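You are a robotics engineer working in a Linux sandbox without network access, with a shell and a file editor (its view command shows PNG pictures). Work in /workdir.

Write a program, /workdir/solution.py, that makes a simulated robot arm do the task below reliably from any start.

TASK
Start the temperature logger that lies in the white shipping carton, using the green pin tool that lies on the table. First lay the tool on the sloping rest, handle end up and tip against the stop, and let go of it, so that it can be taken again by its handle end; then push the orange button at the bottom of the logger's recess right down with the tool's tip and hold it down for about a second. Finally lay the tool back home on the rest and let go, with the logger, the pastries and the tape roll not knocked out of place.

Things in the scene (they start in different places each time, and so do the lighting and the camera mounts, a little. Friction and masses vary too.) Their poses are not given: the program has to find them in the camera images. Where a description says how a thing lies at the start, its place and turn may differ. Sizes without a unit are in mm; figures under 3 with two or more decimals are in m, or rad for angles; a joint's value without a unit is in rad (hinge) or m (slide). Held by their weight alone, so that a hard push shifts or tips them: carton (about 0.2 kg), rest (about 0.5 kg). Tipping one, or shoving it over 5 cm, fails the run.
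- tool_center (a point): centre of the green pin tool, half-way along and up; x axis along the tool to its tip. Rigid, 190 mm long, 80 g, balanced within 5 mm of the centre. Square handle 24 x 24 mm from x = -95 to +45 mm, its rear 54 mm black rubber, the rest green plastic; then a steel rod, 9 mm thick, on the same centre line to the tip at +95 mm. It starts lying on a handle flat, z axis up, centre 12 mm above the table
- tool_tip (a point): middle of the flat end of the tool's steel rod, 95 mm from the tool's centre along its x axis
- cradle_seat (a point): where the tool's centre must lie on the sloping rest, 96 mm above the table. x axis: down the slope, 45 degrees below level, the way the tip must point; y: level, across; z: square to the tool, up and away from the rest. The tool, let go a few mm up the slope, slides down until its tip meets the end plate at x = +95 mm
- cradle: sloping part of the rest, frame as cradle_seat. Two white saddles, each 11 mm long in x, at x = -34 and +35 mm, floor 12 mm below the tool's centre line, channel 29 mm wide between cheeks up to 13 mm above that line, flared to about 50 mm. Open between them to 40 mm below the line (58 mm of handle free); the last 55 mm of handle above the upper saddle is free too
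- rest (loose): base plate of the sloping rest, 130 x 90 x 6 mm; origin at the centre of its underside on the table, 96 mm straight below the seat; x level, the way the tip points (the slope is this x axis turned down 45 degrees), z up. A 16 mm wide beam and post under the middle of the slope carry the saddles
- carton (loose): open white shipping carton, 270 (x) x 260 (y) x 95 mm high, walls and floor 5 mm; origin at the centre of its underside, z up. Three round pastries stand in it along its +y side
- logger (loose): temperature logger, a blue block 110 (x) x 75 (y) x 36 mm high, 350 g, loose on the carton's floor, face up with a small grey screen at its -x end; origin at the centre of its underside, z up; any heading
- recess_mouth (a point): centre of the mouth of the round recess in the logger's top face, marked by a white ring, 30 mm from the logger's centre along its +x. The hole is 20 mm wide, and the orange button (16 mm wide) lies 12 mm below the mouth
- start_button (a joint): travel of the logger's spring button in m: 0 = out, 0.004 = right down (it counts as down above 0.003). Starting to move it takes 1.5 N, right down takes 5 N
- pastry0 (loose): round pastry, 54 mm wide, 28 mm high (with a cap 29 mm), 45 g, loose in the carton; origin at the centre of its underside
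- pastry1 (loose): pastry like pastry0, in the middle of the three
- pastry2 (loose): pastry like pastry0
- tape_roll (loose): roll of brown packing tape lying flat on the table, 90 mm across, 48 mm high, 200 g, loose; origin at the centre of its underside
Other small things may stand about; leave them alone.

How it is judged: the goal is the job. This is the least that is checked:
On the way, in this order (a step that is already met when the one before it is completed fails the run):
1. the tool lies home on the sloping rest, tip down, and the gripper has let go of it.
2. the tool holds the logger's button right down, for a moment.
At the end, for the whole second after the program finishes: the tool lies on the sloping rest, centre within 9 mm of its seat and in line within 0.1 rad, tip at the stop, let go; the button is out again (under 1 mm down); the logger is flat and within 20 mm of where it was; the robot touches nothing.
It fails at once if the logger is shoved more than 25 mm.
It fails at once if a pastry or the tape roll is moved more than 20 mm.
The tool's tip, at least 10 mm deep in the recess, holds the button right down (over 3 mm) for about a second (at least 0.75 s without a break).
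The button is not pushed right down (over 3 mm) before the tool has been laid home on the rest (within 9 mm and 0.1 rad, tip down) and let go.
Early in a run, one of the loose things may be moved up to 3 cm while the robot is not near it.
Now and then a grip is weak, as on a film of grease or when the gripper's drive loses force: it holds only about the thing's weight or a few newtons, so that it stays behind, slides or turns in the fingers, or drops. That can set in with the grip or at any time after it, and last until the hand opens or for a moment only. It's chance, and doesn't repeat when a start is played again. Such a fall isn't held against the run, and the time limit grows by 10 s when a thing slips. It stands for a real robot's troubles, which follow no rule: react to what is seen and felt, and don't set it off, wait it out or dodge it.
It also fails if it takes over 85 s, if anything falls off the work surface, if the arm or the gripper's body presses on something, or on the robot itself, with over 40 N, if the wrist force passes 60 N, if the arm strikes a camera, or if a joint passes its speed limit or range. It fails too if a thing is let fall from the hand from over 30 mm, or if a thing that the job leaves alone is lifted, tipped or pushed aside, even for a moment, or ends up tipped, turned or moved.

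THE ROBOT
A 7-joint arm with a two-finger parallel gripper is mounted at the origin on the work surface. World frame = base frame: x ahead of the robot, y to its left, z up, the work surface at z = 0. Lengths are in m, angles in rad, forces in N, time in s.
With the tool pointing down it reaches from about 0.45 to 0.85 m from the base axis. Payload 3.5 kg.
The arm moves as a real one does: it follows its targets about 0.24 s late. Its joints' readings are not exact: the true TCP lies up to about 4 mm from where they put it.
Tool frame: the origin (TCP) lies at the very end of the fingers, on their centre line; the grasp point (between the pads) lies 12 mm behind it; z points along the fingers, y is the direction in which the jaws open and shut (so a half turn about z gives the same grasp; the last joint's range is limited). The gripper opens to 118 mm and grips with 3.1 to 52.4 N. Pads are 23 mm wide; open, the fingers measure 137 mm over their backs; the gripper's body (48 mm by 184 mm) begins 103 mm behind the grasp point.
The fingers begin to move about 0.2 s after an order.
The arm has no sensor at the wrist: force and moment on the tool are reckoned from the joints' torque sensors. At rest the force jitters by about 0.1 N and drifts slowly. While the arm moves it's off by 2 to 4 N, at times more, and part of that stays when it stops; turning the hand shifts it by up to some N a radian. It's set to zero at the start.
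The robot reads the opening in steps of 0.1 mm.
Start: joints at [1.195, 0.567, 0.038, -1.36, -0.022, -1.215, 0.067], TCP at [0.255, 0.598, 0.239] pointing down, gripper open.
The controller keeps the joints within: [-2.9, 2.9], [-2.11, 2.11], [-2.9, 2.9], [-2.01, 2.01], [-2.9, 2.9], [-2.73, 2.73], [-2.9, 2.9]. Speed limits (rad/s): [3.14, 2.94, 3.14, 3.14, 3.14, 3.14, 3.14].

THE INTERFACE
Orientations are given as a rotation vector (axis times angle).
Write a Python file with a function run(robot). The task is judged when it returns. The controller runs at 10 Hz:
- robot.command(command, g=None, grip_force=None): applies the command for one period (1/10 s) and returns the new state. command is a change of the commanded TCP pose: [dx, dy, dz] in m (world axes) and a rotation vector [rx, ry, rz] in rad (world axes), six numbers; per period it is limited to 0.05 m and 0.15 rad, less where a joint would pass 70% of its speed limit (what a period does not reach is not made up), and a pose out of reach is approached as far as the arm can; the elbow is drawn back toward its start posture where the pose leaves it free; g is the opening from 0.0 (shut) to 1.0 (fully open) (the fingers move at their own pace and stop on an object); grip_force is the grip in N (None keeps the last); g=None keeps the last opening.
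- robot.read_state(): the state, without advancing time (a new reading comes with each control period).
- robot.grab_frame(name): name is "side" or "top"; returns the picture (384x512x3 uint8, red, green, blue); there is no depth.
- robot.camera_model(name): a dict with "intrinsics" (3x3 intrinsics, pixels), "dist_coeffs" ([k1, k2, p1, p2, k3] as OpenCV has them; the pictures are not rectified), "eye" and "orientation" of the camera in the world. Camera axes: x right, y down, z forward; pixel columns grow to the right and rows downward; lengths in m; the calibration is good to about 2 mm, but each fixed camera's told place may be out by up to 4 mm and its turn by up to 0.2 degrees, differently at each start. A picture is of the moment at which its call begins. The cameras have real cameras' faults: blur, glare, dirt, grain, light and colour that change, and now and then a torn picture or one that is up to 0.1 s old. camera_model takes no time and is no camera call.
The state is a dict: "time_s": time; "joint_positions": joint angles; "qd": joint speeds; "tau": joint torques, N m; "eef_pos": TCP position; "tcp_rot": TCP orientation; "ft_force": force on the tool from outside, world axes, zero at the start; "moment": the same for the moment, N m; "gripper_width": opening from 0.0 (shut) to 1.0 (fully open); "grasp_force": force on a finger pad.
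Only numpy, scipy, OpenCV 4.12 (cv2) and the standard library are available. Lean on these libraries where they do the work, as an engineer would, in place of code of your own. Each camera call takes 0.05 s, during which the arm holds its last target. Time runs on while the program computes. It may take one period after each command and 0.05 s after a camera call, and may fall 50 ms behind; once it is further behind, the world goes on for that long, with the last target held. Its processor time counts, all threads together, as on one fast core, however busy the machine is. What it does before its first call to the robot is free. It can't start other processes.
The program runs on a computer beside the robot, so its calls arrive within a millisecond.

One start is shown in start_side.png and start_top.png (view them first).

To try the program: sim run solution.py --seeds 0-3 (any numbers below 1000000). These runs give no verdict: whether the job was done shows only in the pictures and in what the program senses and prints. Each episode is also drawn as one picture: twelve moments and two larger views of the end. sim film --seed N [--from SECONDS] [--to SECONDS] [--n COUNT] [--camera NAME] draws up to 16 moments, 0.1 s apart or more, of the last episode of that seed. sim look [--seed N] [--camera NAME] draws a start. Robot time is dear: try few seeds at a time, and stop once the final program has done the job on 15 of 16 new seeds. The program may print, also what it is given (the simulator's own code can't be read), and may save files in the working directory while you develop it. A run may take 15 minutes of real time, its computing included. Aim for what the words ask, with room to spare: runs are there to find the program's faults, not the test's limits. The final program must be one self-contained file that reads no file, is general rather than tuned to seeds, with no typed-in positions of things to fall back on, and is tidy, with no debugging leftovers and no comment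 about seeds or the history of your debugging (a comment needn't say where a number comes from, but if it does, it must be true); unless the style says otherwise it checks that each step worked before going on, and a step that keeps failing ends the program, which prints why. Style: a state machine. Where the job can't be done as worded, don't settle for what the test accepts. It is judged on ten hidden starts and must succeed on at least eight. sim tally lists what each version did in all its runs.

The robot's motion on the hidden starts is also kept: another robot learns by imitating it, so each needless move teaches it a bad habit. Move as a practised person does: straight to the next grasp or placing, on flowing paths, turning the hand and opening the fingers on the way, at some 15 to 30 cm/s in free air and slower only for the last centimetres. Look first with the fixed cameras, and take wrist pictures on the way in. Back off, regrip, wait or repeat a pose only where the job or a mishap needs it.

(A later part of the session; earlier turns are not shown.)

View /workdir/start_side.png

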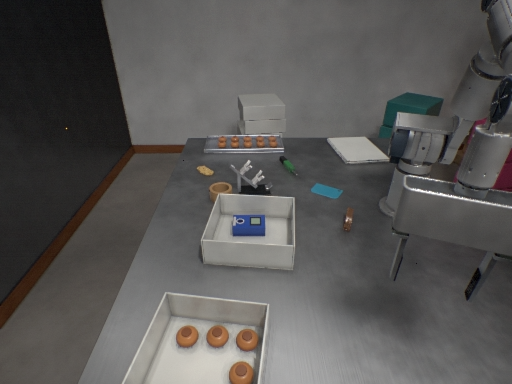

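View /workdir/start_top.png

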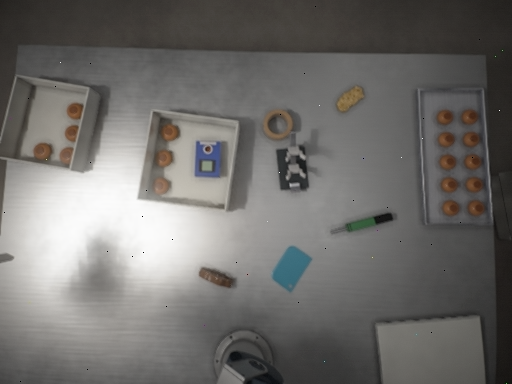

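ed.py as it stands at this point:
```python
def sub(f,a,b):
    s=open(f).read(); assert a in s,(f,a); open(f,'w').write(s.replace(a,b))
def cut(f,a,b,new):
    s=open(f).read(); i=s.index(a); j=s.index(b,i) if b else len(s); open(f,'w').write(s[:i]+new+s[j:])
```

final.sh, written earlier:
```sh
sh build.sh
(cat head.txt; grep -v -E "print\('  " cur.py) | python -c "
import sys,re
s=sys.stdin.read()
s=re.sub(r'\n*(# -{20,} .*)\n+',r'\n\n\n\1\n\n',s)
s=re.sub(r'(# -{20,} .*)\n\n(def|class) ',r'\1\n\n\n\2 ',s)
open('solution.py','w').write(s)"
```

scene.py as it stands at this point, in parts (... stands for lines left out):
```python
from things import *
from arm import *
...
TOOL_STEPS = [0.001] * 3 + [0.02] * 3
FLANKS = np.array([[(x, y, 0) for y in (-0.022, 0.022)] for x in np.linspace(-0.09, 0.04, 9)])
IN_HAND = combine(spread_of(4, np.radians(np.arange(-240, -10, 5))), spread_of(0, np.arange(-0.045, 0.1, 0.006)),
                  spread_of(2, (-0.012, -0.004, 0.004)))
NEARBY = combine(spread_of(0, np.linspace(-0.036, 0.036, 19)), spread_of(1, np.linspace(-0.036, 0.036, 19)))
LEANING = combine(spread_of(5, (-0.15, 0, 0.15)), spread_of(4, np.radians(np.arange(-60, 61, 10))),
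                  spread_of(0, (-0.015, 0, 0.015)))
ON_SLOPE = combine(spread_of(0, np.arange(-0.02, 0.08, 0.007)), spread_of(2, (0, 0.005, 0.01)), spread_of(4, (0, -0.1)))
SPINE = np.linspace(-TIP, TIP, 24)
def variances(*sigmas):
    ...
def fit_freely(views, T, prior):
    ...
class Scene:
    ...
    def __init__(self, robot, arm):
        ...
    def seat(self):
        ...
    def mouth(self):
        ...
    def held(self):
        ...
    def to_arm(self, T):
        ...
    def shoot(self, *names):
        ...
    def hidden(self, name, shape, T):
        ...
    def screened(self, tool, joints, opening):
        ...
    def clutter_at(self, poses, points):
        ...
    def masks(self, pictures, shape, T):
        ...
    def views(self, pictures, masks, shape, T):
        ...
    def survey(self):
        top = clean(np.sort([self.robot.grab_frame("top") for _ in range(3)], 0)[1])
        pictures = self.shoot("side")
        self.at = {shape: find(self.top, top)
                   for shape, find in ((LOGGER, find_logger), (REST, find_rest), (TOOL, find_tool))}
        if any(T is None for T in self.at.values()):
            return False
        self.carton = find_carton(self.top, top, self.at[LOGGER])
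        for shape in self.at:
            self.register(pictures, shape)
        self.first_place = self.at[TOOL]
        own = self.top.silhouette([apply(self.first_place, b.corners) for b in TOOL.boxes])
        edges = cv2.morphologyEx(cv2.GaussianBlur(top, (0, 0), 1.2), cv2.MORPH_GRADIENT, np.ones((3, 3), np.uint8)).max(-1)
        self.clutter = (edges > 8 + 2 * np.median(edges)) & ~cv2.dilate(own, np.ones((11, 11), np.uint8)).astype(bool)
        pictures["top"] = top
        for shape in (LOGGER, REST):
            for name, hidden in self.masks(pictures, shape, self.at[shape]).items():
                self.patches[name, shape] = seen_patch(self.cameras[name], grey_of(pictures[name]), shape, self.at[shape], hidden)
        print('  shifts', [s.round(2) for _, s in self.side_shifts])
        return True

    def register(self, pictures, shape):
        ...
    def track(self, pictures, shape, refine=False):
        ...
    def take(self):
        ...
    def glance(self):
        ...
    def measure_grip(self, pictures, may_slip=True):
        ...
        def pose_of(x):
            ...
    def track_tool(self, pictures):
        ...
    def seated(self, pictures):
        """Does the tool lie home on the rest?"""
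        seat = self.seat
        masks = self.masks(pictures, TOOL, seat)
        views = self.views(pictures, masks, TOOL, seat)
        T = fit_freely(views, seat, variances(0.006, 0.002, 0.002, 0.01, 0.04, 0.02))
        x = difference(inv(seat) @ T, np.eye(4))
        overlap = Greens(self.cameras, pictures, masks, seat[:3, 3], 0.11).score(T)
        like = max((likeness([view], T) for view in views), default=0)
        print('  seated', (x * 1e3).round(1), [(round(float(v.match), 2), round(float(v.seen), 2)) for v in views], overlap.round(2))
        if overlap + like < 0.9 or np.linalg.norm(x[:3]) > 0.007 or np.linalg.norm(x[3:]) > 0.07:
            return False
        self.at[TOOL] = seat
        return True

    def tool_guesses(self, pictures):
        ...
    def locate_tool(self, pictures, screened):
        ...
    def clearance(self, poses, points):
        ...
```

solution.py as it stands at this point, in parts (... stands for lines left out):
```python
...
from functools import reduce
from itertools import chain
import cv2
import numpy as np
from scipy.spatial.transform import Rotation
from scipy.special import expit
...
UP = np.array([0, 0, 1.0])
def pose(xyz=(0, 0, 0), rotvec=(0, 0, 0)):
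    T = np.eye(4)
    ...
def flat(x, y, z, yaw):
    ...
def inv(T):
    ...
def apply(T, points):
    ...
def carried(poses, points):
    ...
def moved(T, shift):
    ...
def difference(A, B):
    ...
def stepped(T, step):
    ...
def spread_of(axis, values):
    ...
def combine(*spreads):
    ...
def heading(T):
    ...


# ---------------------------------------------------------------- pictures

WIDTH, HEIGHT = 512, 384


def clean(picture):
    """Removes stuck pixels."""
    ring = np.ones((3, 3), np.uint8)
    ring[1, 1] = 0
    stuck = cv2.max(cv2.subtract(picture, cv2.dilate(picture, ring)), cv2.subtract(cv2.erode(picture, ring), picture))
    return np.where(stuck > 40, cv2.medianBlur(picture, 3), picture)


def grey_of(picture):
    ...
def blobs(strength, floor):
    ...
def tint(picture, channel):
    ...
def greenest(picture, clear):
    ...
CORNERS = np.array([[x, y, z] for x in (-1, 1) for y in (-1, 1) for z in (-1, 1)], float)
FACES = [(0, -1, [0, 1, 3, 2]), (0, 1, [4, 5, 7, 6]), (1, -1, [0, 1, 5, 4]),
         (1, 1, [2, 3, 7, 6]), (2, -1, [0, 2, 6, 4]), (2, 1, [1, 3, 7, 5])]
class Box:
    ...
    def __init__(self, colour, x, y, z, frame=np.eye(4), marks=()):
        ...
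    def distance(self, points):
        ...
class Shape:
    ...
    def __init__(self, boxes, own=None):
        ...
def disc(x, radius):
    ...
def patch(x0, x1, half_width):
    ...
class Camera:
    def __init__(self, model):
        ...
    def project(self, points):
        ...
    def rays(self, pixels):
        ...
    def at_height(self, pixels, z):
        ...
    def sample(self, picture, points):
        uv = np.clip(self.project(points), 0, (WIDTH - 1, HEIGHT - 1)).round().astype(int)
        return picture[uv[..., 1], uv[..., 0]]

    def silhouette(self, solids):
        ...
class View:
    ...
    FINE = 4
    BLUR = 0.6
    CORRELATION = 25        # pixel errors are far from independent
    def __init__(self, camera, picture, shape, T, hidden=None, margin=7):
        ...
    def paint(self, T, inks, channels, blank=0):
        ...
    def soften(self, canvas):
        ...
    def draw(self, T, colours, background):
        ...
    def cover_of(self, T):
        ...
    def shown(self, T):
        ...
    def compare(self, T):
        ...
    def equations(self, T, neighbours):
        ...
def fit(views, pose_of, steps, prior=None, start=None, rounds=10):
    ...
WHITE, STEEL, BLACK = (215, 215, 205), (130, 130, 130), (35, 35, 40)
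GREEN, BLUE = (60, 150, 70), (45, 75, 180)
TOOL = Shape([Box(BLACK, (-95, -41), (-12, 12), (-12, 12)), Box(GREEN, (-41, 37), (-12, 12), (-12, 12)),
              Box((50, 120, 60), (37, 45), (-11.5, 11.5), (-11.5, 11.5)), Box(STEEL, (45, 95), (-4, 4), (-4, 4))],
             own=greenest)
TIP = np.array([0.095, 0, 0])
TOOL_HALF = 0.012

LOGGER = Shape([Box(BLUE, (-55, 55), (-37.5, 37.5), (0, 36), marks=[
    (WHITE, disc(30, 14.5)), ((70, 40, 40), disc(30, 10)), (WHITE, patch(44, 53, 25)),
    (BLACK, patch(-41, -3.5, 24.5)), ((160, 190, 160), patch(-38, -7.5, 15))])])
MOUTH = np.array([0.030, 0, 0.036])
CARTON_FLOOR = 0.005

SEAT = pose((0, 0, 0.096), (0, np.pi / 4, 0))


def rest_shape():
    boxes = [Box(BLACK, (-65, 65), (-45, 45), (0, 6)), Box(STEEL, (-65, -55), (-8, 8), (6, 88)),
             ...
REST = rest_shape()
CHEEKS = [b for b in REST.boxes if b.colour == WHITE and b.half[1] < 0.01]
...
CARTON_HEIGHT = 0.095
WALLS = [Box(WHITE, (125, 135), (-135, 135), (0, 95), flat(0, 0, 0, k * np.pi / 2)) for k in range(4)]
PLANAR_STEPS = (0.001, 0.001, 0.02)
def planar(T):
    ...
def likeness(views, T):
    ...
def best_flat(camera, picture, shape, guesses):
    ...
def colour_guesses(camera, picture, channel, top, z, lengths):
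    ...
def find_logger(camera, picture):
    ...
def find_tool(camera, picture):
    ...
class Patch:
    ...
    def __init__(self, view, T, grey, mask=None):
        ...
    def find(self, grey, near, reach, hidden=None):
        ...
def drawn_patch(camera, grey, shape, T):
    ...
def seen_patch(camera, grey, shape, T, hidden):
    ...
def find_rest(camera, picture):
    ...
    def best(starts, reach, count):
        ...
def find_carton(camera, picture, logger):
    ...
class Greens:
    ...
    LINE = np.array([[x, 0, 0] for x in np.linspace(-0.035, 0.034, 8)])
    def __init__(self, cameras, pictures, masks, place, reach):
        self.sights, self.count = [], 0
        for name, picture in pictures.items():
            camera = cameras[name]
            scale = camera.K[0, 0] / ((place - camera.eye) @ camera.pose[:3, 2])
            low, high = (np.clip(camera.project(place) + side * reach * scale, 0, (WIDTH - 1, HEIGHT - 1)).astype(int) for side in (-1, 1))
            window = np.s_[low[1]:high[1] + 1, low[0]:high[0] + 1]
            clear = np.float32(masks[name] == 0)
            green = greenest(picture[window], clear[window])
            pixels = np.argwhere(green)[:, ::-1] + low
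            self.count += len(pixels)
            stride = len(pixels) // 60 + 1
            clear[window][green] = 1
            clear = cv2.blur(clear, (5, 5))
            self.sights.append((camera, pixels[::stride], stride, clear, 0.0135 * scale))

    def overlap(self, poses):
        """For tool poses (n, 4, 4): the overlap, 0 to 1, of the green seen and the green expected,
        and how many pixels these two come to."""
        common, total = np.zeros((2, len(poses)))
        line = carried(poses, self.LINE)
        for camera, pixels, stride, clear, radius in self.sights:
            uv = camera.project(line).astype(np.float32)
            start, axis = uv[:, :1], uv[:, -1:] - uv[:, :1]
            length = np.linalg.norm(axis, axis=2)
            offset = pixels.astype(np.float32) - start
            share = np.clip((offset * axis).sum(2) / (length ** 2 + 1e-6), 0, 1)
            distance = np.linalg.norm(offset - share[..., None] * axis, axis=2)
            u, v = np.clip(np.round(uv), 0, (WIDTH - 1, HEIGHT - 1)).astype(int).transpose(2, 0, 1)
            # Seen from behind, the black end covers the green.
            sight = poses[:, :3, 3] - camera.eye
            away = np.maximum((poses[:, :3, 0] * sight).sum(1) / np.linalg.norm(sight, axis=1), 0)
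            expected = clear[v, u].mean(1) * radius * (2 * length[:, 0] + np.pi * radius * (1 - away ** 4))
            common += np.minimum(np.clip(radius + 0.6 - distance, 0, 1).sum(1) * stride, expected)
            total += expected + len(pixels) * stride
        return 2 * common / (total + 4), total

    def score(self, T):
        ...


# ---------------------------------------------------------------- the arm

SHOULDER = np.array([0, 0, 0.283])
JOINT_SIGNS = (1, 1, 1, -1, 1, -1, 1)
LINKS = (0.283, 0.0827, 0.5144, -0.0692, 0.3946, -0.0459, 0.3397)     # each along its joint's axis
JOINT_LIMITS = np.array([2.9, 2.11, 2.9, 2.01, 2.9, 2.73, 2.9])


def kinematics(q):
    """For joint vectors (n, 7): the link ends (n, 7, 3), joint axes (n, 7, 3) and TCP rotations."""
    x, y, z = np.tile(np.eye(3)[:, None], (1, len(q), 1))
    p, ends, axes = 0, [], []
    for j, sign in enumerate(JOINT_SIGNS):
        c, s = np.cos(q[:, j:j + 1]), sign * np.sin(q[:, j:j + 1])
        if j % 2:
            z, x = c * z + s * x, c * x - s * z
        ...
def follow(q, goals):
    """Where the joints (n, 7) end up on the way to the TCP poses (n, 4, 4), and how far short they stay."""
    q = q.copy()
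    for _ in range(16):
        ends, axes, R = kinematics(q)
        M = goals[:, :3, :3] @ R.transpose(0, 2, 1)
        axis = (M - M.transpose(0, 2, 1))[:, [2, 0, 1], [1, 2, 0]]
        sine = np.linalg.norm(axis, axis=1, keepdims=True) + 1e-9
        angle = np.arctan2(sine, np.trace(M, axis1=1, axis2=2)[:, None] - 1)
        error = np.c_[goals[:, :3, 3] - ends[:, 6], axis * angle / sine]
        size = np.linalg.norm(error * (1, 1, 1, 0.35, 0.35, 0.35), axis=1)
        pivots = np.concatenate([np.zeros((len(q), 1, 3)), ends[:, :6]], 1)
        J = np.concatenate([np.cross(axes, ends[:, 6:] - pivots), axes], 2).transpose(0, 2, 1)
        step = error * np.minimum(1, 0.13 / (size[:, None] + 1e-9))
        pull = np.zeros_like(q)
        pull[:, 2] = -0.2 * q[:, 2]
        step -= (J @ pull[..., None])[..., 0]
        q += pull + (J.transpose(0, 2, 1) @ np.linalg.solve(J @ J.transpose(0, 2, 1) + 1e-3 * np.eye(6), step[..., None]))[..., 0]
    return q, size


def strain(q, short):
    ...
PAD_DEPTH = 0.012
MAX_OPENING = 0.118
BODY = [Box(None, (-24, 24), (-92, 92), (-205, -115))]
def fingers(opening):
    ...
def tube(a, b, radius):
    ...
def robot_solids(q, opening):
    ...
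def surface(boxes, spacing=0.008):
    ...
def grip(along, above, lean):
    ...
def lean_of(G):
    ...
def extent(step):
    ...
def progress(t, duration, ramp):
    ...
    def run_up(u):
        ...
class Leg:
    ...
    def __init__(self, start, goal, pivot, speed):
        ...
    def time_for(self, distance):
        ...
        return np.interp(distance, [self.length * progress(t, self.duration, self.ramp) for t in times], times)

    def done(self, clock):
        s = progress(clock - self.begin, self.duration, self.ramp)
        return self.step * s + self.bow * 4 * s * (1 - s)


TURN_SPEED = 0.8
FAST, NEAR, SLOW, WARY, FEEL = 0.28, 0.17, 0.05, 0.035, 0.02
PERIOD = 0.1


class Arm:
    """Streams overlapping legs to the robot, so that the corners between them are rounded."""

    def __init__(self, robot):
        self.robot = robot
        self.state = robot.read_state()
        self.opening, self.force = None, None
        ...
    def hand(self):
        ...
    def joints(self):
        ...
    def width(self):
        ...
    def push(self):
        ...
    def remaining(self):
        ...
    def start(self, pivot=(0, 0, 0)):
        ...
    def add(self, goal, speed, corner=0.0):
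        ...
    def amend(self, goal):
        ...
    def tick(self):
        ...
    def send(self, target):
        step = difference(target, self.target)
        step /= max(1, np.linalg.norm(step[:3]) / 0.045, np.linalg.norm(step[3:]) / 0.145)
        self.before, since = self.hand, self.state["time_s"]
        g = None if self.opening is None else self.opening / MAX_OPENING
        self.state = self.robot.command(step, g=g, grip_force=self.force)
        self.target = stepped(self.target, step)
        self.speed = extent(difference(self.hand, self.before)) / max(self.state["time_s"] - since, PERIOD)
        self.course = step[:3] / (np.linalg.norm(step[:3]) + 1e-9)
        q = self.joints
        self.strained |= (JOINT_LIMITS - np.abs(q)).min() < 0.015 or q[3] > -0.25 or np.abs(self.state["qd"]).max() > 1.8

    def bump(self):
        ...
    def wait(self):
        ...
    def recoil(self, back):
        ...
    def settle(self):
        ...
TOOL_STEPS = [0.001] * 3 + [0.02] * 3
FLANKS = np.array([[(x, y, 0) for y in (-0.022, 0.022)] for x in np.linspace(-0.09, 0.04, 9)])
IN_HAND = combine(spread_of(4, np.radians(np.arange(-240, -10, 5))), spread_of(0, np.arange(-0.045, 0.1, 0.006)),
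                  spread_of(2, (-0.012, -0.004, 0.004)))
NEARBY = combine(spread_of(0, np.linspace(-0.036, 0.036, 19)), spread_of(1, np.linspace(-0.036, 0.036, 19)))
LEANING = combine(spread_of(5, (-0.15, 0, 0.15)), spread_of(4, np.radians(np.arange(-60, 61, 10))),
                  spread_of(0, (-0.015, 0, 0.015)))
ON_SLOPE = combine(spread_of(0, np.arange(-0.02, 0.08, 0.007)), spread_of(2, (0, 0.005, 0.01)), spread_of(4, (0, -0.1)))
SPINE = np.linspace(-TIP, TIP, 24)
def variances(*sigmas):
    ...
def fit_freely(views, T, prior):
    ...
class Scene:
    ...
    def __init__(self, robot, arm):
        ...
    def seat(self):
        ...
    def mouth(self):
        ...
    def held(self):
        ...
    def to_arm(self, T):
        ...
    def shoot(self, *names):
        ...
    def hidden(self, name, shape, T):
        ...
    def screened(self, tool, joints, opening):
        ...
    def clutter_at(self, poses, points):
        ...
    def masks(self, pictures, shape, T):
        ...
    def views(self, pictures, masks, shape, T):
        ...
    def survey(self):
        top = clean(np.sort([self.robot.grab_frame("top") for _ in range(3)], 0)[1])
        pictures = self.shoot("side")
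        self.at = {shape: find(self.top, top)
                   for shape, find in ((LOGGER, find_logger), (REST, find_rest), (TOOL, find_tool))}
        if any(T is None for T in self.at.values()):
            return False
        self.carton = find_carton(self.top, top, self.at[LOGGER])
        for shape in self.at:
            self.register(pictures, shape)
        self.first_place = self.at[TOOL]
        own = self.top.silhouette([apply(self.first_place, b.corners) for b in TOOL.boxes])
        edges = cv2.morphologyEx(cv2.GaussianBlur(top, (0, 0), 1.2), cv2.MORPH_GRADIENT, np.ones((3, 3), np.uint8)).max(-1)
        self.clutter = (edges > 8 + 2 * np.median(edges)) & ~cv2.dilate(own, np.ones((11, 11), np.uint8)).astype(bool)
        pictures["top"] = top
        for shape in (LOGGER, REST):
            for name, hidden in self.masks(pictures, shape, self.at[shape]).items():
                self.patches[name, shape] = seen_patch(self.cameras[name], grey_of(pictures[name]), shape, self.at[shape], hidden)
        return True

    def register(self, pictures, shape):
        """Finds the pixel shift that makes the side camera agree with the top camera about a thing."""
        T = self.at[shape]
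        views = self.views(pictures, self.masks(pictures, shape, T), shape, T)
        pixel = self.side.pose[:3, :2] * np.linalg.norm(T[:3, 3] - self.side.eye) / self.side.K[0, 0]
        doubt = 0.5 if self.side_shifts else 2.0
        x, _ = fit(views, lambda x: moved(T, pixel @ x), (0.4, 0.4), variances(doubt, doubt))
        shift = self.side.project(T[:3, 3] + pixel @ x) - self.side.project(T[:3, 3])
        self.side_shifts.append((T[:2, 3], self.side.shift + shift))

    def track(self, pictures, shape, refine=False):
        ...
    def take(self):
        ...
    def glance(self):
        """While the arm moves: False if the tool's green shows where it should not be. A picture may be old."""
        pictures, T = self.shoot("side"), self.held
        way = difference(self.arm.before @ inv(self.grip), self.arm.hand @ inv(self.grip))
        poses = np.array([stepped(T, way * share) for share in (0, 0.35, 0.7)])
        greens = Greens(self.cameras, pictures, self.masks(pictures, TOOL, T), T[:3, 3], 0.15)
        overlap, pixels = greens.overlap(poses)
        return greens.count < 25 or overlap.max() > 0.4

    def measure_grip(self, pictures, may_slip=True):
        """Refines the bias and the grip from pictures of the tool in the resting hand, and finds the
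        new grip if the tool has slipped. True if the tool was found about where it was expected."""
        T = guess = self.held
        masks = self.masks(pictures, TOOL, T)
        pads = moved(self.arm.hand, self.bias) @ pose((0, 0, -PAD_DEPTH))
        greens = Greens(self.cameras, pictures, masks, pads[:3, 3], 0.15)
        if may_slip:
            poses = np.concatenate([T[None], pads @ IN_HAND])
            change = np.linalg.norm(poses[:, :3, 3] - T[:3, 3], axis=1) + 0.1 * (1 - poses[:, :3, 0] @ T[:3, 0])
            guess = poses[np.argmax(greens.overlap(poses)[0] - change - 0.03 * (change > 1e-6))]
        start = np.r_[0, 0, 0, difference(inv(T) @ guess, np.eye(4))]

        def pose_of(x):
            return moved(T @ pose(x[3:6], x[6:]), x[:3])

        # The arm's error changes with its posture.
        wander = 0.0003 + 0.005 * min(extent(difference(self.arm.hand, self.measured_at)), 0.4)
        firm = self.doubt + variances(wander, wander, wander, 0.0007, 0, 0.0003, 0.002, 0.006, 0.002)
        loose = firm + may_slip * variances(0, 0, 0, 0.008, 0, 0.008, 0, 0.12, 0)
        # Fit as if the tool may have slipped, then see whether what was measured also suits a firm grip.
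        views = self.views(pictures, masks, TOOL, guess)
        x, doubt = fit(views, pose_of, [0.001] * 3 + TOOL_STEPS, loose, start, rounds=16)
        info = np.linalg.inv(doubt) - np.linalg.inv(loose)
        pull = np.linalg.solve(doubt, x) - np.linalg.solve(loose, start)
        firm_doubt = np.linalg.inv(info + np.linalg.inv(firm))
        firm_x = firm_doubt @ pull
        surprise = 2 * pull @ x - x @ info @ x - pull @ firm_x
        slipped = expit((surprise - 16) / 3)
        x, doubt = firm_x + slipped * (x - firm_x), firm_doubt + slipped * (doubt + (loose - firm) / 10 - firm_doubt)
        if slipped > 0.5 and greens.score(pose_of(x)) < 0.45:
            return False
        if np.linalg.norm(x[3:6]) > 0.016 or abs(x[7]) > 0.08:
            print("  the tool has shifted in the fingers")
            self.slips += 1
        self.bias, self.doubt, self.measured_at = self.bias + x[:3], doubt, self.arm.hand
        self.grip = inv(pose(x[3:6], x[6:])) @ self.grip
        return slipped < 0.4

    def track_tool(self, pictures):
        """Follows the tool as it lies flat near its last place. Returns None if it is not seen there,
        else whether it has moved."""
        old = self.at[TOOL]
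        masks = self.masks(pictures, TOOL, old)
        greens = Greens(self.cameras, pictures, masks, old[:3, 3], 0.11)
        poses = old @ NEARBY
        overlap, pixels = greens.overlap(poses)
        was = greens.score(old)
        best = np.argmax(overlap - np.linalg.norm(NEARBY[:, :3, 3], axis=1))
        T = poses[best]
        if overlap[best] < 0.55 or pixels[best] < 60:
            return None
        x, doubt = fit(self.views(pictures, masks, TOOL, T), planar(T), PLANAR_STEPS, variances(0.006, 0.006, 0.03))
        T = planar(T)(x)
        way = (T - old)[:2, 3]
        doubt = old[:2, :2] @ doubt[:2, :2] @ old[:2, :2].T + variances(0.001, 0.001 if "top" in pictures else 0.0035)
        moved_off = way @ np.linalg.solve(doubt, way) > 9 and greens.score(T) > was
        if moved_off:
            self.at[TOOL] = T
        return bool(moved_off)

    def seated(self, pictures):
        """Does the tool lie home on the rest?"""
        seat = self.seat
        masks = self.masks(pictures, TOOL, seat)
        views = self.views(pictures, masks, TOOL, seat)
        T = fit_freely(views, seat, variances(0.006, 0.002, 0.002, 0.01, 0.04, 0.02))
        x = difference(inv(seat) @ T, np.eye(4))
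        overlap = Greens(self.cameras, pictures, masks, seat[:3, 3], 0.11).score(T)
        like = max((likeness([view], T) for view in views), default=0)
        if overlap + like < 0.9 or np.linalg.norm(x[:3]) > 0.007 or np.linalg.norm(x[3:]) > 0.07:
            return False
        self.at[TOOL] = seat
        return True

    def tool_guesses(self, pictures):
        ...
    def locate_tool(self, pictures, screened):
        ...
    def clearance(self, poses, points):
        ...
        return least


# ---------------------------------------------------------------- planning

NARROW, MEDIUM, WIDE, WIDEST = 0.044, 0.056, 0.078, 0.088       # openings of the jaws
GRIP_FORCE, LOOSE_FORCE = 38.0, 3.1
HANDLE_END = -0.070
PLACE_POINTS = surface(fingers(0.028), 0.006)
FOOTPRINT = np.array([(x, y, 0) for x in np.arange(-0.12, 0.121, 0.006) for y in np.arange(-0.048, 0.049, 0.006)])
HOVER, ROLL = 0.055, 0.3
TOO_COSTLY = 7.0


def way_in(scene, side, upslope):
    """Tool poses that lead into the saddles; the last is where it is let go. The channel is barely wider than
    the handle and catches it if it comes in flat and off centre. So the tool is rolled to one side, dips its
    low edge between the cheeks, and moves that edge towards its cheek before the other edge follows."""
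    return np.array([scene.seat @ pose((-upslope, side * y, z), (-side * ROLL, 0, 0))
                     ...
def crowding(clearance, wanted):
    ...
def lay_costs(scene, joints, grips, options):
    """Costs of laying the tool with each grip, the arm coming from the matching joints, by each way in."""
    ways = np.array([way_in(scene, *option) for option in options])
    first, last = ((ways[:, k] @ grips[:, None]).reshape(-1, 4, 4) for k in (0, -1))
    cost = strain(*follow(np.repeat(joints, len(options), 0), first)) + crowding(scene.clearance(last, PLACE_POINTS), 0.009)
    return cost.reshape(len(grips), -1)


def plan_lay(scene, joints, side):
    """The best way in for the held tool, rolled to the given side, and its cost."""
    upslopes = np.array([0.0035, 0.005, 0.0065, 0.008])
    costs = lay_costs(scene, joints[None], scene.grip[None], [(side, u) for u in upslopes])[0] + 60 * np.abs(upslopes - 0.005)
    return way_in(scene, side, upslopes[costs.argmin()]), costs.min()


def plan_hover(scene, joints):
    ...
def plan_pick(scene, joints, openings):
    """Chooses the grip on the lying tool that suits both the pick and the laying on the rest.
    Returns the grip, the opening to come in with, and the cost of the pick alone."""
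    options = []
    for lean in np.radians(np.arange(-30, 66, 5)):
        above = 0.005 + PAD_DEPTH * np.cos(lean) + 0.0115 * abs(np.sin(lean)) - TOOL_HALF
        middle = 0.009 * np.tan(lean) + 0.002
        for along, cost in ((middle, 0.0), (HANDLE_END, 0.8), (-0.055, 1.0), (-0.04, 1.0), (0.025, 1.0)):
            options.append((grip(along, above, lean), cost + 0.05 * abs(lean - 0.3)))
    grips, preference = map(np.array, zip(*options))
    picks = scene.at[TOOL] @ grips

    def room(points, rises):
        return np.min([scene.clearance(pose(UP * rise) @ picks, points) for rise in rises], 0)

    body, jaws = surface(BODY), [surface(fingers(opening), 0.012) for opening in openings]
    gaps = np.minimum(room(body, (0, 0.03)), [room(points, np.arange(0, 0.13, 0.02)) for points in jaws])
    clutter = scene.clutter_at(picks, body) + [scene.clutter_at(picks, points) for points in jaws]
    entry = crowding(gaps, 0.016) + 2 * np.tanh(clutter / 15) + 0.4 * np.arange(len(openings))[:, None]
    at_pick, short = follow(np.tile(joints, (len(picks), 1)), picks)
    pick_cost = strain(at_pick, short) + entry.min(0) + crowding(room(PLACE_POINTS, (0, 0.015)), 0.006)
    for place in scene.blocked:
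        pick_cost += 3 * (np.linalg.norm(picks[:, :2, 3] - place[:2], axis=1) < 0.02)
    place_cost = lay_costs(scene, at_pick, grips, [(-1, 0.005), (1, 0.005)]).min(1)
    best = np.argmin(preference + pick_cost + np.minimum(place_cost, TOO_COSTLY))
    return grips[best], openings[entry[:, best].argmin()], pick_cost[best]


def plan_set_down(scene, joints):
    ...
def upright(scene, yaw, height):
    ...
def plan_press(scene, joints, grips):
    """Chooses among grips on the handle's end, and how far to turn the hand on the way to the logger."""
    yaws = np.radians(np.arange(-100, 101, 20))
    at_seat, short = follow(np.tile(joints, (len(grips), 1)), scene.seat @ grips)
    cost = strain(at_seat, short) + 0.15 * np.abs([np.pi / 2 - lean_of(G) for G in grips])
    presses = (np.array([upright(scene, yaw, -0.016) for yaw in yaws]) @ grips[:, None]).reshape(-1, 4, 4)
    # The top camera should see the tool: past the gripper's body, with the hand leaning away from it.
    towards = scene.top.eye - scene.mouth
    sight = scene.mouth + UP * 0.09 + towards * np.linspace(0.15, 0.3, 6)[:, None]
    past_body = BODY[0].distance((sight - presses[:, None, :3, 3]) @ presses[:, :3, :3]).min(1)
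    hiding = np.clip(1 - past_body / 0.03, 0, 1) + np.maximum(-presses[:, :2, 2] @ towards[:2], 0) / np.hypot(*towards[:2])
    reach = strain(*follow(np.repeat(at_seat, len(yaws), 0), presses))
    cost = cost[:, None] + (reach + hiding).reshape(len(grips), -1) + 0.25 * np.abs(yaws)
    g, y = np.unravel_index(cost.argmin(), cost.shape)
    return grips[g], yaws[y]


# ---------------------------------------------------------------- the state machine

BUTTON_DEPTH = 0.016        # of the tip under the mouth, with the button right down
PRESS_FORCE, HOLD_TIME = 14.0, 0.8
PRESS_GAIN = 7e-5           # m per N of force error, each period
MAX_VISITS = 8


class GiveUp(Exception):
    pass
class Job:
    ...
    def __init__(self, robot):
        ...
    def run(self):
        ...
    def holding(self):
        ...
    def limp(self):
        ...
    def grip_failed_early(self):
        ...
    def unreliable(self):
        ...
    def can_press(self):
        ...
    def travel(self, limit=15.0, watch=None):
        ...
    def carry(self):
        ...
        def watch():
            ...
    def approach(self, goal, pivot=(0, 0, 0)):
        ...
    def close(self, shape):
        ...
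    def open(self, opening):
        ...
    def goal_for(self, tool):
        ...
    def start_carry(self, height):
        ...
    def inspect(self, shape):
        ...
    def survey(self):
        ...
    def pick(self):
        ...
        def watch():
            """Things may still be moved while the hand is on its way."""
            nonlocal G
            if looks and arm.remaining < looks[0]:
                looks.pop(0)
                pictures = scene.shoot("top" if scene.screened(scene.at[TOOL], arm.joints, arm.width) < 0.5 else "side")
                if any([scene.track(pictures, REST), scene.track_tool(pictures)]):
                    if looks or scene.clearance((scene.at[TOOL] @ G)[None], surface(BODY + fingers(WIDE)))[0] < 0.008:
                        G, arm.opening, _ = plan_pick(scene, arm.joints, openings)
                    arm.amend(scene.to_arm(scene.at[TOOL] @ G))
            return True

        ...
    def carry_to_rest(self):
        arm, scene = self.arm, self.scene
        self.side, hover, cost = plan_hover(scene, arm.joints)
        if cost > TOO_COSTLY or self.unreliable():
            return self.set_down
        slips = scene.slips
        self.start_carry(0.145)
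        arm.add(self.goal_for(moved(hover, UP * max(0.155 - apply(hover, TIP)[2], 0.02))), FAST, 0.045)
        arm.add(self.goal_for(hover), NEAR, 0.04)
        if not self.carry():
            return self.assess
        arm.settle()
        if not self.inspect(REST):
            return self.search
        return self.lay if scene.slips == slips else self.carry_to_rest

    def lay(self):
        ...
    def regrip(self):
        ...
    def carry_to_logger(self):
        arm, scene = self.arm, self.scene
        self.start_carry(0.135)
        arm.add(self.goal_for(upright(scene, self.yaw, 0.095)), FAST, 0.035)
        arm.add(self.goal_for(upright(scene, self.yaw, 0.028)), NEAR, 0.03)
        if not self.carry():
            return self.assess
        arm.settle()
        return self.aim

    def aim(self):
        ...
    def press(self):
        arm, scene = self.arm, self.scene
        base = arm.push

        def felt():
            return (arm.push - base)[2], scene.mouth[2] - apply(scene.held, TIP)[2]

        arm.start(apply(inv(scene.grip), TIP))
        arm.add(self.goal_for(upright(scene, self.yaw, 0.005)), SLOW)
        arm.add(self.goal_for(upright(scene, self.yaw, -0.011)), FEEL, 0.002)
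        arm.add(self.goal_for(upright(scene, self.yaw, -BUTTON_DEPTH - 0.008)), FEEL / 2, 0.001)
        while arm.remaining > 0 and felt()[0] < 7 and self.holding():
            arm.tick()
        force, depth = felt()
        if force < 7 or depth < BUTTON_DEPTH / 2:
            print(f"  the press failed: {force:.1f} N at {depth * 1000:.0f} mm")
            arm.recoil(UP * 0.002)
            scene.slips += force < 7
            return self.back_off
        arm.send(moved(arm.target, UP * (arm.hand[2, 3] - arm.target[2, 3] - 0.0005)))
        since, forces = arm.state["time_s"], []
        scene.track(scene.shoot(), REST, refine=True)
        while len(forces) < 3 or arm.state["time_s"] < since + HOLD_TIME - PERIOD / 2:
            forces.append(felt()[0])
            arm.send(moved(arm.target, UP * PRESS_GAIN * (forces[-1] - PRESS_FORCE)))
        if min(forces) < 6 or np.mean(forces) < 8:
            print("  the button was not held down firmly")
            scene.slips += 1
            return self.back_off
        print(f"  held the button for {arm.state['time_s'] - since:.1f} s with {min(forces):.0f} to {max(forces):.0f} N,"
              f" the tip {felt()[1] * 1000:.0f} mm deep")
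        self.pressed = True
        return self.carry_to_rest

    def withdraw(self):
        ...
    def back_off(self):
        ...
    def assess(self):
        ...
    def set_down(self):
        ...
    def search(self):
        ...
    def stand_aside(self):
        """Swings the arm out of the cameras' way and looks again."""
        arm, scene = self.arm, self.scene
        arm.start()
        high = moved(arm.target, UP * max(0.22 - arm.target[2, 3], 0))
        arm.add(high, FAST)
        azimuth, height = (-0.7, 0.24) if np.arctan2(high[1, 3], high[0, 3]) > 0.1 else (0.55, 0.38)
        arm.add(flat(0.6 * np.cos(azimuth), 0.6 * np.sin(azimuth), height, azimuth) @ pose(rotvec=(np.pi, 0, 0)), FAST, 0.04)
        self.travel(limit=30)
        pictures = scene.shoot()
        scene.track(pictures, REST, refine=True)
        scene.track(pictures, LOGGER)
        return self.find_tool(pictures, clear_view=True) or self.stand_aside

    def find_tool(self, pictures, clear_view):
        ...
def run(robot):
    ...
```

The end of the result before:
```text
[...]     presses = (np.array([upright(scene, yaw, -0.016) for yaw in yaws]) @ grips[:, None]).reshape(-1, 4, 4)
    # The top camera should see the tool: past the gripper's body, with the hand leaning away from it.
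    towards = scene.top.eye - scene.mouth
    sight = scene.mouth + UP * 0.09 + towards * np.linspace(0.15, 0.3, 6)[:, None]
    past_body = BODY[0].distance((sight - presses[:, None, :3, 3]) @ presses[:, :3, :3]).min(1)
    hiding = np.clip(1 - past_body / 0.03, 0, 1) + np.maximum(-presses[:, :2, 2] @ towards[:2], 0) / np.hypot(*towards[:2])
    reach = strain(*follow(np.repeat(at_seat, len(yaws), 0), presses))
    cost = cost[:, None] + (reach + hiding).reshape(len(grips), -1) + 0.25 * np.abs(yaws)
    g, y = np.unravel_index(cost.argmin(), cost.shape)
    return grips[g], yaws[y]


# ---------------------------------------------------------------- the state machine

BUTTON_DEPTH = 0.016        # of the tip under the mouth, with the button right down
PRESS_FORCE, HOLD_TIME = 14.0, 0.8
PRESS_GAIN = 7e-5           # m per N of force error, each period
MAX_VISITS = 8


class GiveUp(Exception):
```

```bash
cd /workdir && export OPENBLAS_NUM_THREADS=1 && for n in 509 586 760 1519 1593; do sed -n ${n}p solution.py; done; python - <<'E'
from ed import *
sub('things.py','''            low, high = (np.clip(camera.project(place) + side * reach * scale, 0, (WIDTH - 1, HEIGHT - 1)).astype(int) for side in (-1, 1))
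''','''            low, high = in_picture(camera.project(place) + [[-reach * scale], [reach * scale]])
''')
sub('things.py','np.clip(np.round(uv), 0, (WIDTH - 1, HEIGHT - 1)).astype(int).transpose','in_picture(uv).transpose')
sub('geo.py','np.clip(self.project(points), 0, (WIDTH - 1, HEIGHT - 1)).round().astype(int)','in_picture(self.project(points))')
sub('geo.py','def clean(','''def in_picture(uv):
    return np.clip(uv, 0, (WIDTH - 1, HEIGHT - 1)).round().astype(int)


def clean(''')
sub('arm.py','''        q += pull + (J.transpose(0, 2, 1) @ np.linalg.solve(J @ J.transpose(0, 2, 1) + 1e-3 * np.eye(6), step[..., None]))[..., 0]
''','''        Jt = J.transpose(0, 2, 1)
        q += pull + (Jt @ np.linalg.solve(J @ Jt + 1e-3 * np.eye(6), step[..., None]))[..., 0]
''')
sub('arm.py','''        q = self.joints
        self.strained |= (JOINT_LIMITS - np.abs(q)).min() < 0.015 or q[3] > -0.25 or np.abs(self.state["qd"]).max() > 1.8
''','''        q, qd = self.joints, self.state["qd"]
        self.strained |= (JOINT_LIMITS - np.abs(q)).min() < 0.015 or q[3] > -0.25 or np.abs(qd).max() > 1.8
''')
cut('scene.py','        self.first_place = self.at[TOOL]','    def register','''        self.remember({**pictures, "top": top})
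        return True

    def remember(self, pictures):
        """Keeps the looks of the logger and the rest, and where the table is free."""
        for shape in (LOGGER, REST):
            T = self.at[shape]
            for name, hidden in self.masks(pictures, shape, T).items():
                self.patches[name, shape] = seen_patch(self.cameras[name], grey_of(pictures[name]), shape, T, hidden)
        self.first_place = self.at[TOOL]
        own = self.top.silhouette([apply(self.first_place, b.corners) for b in TOOL.boxes])
        smooth = cv2.GaussianBlur(pictures["top"], (0, 0), 1.2)
        edges = cv2.morphologyEx(smooth, cv2.MORPH_GRADIENT, np.ones((3, 3), np.uint8)).max(-1)
        self.clutter = (edges > 8 + 2 * np.median(edges)) & (cv2.dilate(own, np.ones((11, 11), np.uint8)) == 0)

''')
sub('scene.py',"        print('  shifts', [s.round(2) for _, s in self.side_shifts])\n","") if "'  shifts'" in open('scene.py').read() else 0
sub('scene.py','''        overlap, pixels = greens.overlap(poses)
        if overlap.max() < .65: print('  glance', overlap.round(2), pixels.round())
        return greens.count < 25 or overlap.max() > 0.4''','''        return greens.count < 25 or greens.overlap(poses)[0].max() > 0.4''')
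sub('scene.py','''        def pose_of(x):
            return moved(T @ pose''','''        def pose_of(x):
            """x: change of the bias, then shift and turn of the tool in the hand."""
            return moved(T @ pose''')
sub('scene.py','''        x, doubt = firm_x + slipped * (x - firm_x), firm_doubt + slipped * (doubt + (loose - firm) / 10 - firm_doubt)
''','''        x = firm_x + slipped * (x - firm_x)
        doubt = firm_doubt + slipped * (doubt + (loose - firm) / 10 - firm_doubt)
''')
sub('scene.py','''        x = difference(inv(seat) @ T, np.eye(4))
''','''        shift, turn = np.linalg.norm(difference(T, seat).reshape(2, 3), axis=1); x = difference(inv(seat) @ T, np.eye(4))
''')
sub('scene.py','; x = difference(inv(seat) @ T, np.eye(4))\n','\n')
sub('scene.py',"print('  seated', (x * 1e3)","print('  seated', (difference(inv(seat) @ T, np.eye(4)) * 1e3)")
sub('scene.py','np.linalg.norm(x[:3]) > 0.007 or np.linalg.norm(x[3:]) > 0.07','shift > 0.007 or turn > 0.07')
sub('job.py','''    cost = strain(*follow(np.repeat(joints, len(options), 0), first)) + crowding(scene.clearance(last, PLACE_POINTS), 0.009)
    return cost.reshape(len(grips), -1)''','''    reach = strain(*follow(np.repeat(joints, len(options), 0), first))
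    return (reach + crowding(scene.clearance(last, PLACE_POINTS), 0.009)).reshape(len(grips), -1)''')
sub('job.py','''[(side, u) for u in upslopes])[0] + 60 * np.abs(upslopes - 0.005)
''','''[(side, u) for u in upslopes])[0]
    costs += 60 * np.abs(upslopes - 0.005)
''')
sub('job.py','''    hiding = np.clip(1 - past_body / 0.03, 0, 1) + np.maximum(-presses[:, :2, 2] @ towards[:2], 0) / np.hypot(*towards[:2])
''','''    leaning_in = np.maximum(-presses[:, :2, 2] @ towards[:2], 0) / np.hypot(*towards[:2])
    hiding = np.clip(1 - past_body / 0.03, 0, 1) + leaning_in
''')
sub('job.py','''        arm.add(flat(0.6 * np.cos(azimuth), 0.6 * np.sin(azimuth), height, azimuth) @ pose(rotvec=(np.pi, 0, 0)), FAST, 0.04)''','''        arm.add(flat(0, 0, height, azimuth) @ pose((0.6, 0, 0), (np.pi, 0, 0)), FAST, 0.04)''')
sub('job.py','''            print(f"  held the button''','''            print(f"  held the button''') if 0 else 0
sub('job.py','''"""Chooses the grip on the lying tool that suits both the pick and the laying on the rest.
''','''"""Chooses the grip on the lying tool that suits both the pick and the laying on the rest, and the first
    of the openings that has room.
''')
sub('job.py','''    of the openings that has room.
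    Returns the grip, the opening to come in with, and the cost of the pick alone."""''','''    of the openings that has room. Returns the grip, the opening, and the cost of the pick alone."""''')
sub('job.py','upright(scene, yaw, -0.016)','upright(scene, yaw, -BUTTON_DEPTH)')
bd='BUTTON_DEPTH = 0.016        # of the tip under the mouth, with the button right down\n'
sub('job.py',bd,'');sub('things.py','CARTON_FLOOR = ',bd+'CARTON_FLOOR = ')
sub('job.py','HANDLE_END = -0.070\n','HANDLE_END = -0.070         # where the pads take the handle for the press\n')
sub('job.py','HOVER, ROLL = 0.055, 0.3\nTOO_COSTLY = 7.0\n','HOVER, ROLL = 0.055, 0.3    # height of the look over the way into the saddles, and the tool\'s roll on that way\nTOO_COSTLY = 7.0            # a plan that costs more is out of reach or would collide\n')
sub('arm.py','TURN_SPEED = 0.8\nFAST, NEAR, SLOW, WARY, FEEL = 0.28, 0.17, 0.05, 0.035, 0.02\nPERIOD = 0.1\n\n\n','')
sub('arm.py','JOINT_LIMITS = np.array([2.9, 2.11, 2.9, 2.01, 2.9, 2.73, 2.9])\n','JOINT_LIMITS = np.array([2.9, 2.11, 2.9, 2.01, 2.9, 2.73, 2.9])\nPERIOD = 0.1\nFAST, NEAR, SLOW, WARY, FEEL = 0.28, 0.17, 0.05, 0.035, 0.02        # m/s\nTURN_SPEED = 0.8                                                    # rad/s\n')
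sub('job.py','''        if not self.carry():
            return self.assess
        arm.settle()
        return self.aim''','''        if not self.carry():
            return self.assess
        arm.settle()
        return self.aim''')
sub('job.py','''                    if looks or scene.clearance((scene.at[TOOL] @ G)[None], surface(BODY + fingers(WIDE)))[0] < 0.008:
''','''                    room = scene.clearance((scene.at[TOOL] @ G)[None], surface(BODY + fingers(WIDE)))[0]
                    if looks or room < 0.008:
''')
sub('job.py','''                pictures = scene.shoot("top" if scene.screened(scene.at[TOOL], arm.joints, arm.width) < 0.5 else "side")
''','''                blind = scene.screened(scene.at[TOOL], arm.joints, arm.width) >= 0.5
                pictures = scene.shoot("side" if blind else "top")
''')
E
sh final.sh; awk 'length>120{print FNR": "$0}' solution.py; grep -n "print" solution.py; python - <<'E'
import re,ast
s=open('solution.py').read();t=ast.parse(s)
names={n.name for n in ast.walk(t) if isinstance(n,(ast.FunctionDef,ast.ClassDef))}|{x.id for n in t.body if isinstance(n,ast.Assign) for g in n.targets for x in ast.walk(g) if isinstance(x,ast.Name)}
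print([n for n in names if len(re.findall(r'\b'+n+r'\b',s))<2])
print([a for a in set(re.findall(r'self\.(\w+)',s)) if len(re.findall(r'\b'+a+r'\b',s))<2])
E
cp solution.py v1.py; sim run solution.py --seeds 100-103
```

```text
            low, high = (np.clip(camera.project(place) + side * reach * scale, 0, (WIDTH - 1, HEIGHT - 1)).astype(int) for side in (-1, 1))
        q += pull + (J.transpose(0, 2, 1) @ np.linalg.solve(J @ J.transpose(0, 2, 1) + 1e-3 * np.eye(6), step[..., None]))[..., 0]
        self.strained |= (JOINT_LIMITS - np.abs(q)).min() < 0.015 or q[3] > -0.25 or np.abs(self.state["qd"]).max() > 1.8
        print(f"  held the button for {arm.state['time_s'] - since:.1f} s with {min(forces):.0f} to {max(forces):.0f} N,"
        arm.add(flat(0.6 * np.cos(azimuth), 0.6 * np.sin(azimuth), height, azimuth) @ pose(rotvec=(np.pi, 0, 0)), FAST, 0.04)
1532:         print(f"  held the button for {arm.state['time_s'] - since:.1f} s with {min(forces):.0f} to {max(forces):.0f} N,"
1013:            print("  the tool has shifted in the fingers")
1276:            print(f"{self.arm.state['time_s']:5.1f} s  {name}")
1307:                print(f"  bumped into something: {bump.round(1)} N")
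1402:            print("  the tool lies where the hand cannot take it")
1460:            print("  the handle has caught on a cheek and pushed the rest along")
1518:            print(f"  the press failed: {force:.1f} N at {depth * 1000:.0f} mm")
1529:            print("  the button was not held down firmly")
1532:        print(f"  held the button for {arm.state['time_s'] - since:.1f} s with {min(forces):.0f} to {max(forces):.0f} N,"
1559:            print("  the grip is weak: putting the tool back")
1626:        print("Done: the button has been held down and the tool is home.")
1628:        print("Giving up:", reason)
[]
[]
seed 100: ran (27.33 s, 1.63 s of it while the program computed)
  peaks (forces smoothed over 0.04 s; joint_speed as a share of its limit): {'wrist_N': 29.03, 'joint_speed': 0.41}
  printed:
      0.0 s  survey
      0.2 s  pick
      6.3 s  carry_to_rest
      9.8 s  lay
     12.2 s  regrip
     13.9 s  carry_to_logger
     16.9 s  aim
     17.0 s  press
      held the button for 0.8 s with 15 to 17 N, the tip 13 mm deep
     20.3 s  carry_to_rest
     23.0 s  lay
     25.1 s  withdraw
    Done: the button has been held down and the tool is home.
seed 101: ran (28.15 s, 1.6 s of it while the program computed)
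  peaks (forces smoothed over 0.04 s; joint_speed as a share of its limit): {'wrist_N': 26.87, 'joint_speed': 0.5}
  printed:
      0.0 s  survey
      0.2 s  pick
      6.3 s  carry_to_rest
      9.6 s  lay
     11.9 s  regrip
     13.8 s  carry_to_logger
     17.1 s  aim
     17.2 s  press
      held the button for 0.8 s with 12 to 16 N, the tip 15 mm deep
     20.6 s  carry_to_rest
     23.8 s  lay
     25.9 s  withdraw
    Done: the button has been held down and the tool is home.
seed 102: ran (29.52 s, 1.72 s of it while the program computed)
  peaks (forces smoothed over 0.04 s; joint_speed as a share of its limit): {'wrist_N': 18.63, 'joint_speed': 0.48}
  printed:
      0.0 s  survey
      0.2 s  pick
      6.5 s  carry_to_rest
     10.3 s  lay
     12.4 s  regrip
     13.8 s  carry_to_logger
     17.5 s  aim
     17.6 s  press
      held the button for 0.8 s with 17 to 20 N, the tip 19 mm deep
     21.3 s  carry_to_rest
     25.2 s  lay
     27.3 s  withdraw
    Done: the button has been held down and the tool is home.
seed 103: ran (63.46 s, 4.26 s of it while the program computed)
  peaks (forces smoothed over 0.04 s; joint_speed as a share of its limit): {'wrist_N': 54.53, 'joint_speed': 0.41}
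  printed:
      0.0 s  survey
      0.2 s  pick
      6.4 s  carry_to_rest
     10.7 s  lay
      bumped into something: [-3.6 -0.7 11.6] N
     13.5 s  search
     13.7 s  stand_aside
     16.2 s  pick
     20.9 s  carry_to_rest
     23.4 s  lay
     25.7 s  regrip
     27.5 s  back_off
     28.4 s  assess
     28.7 s  search
     28.9 s  regrip
     30.9 s  back_off
     31.9 s  assess
     32.1 s  search
     32.4 s  stand_aside
     34.5 s  pick
      the tool lies where the hand cannot take it
     34.5 s  stand_aside
     38.1 s  pick
     42.9 s  carry_to_rest
     45.8 s  lay
     48.2 s  regrip
     49.7 s  carry_to_logger
     52.7 s  aim
      the tool has shifted in the fingers
     53.0 s  press
      held the button for 0.8 s with 11 to 16 N, the tip 14 mm deep
     56.4 s  carry_to_rest
     59.1 s  lay
     61.2 s  withdraw
    Done: the button has been held down and the tool is home.
seed 100 drawn, picture: /workdir/pics/film_57_100.png
seed 101 drawn, picture: /workdir/pics/film_57_101.png
seed 102 drawn, picture: /workdir/pics/film_57_102.png
seed 103 drawn, picture: /workdir/pics/film_57_103.png
4 run
```

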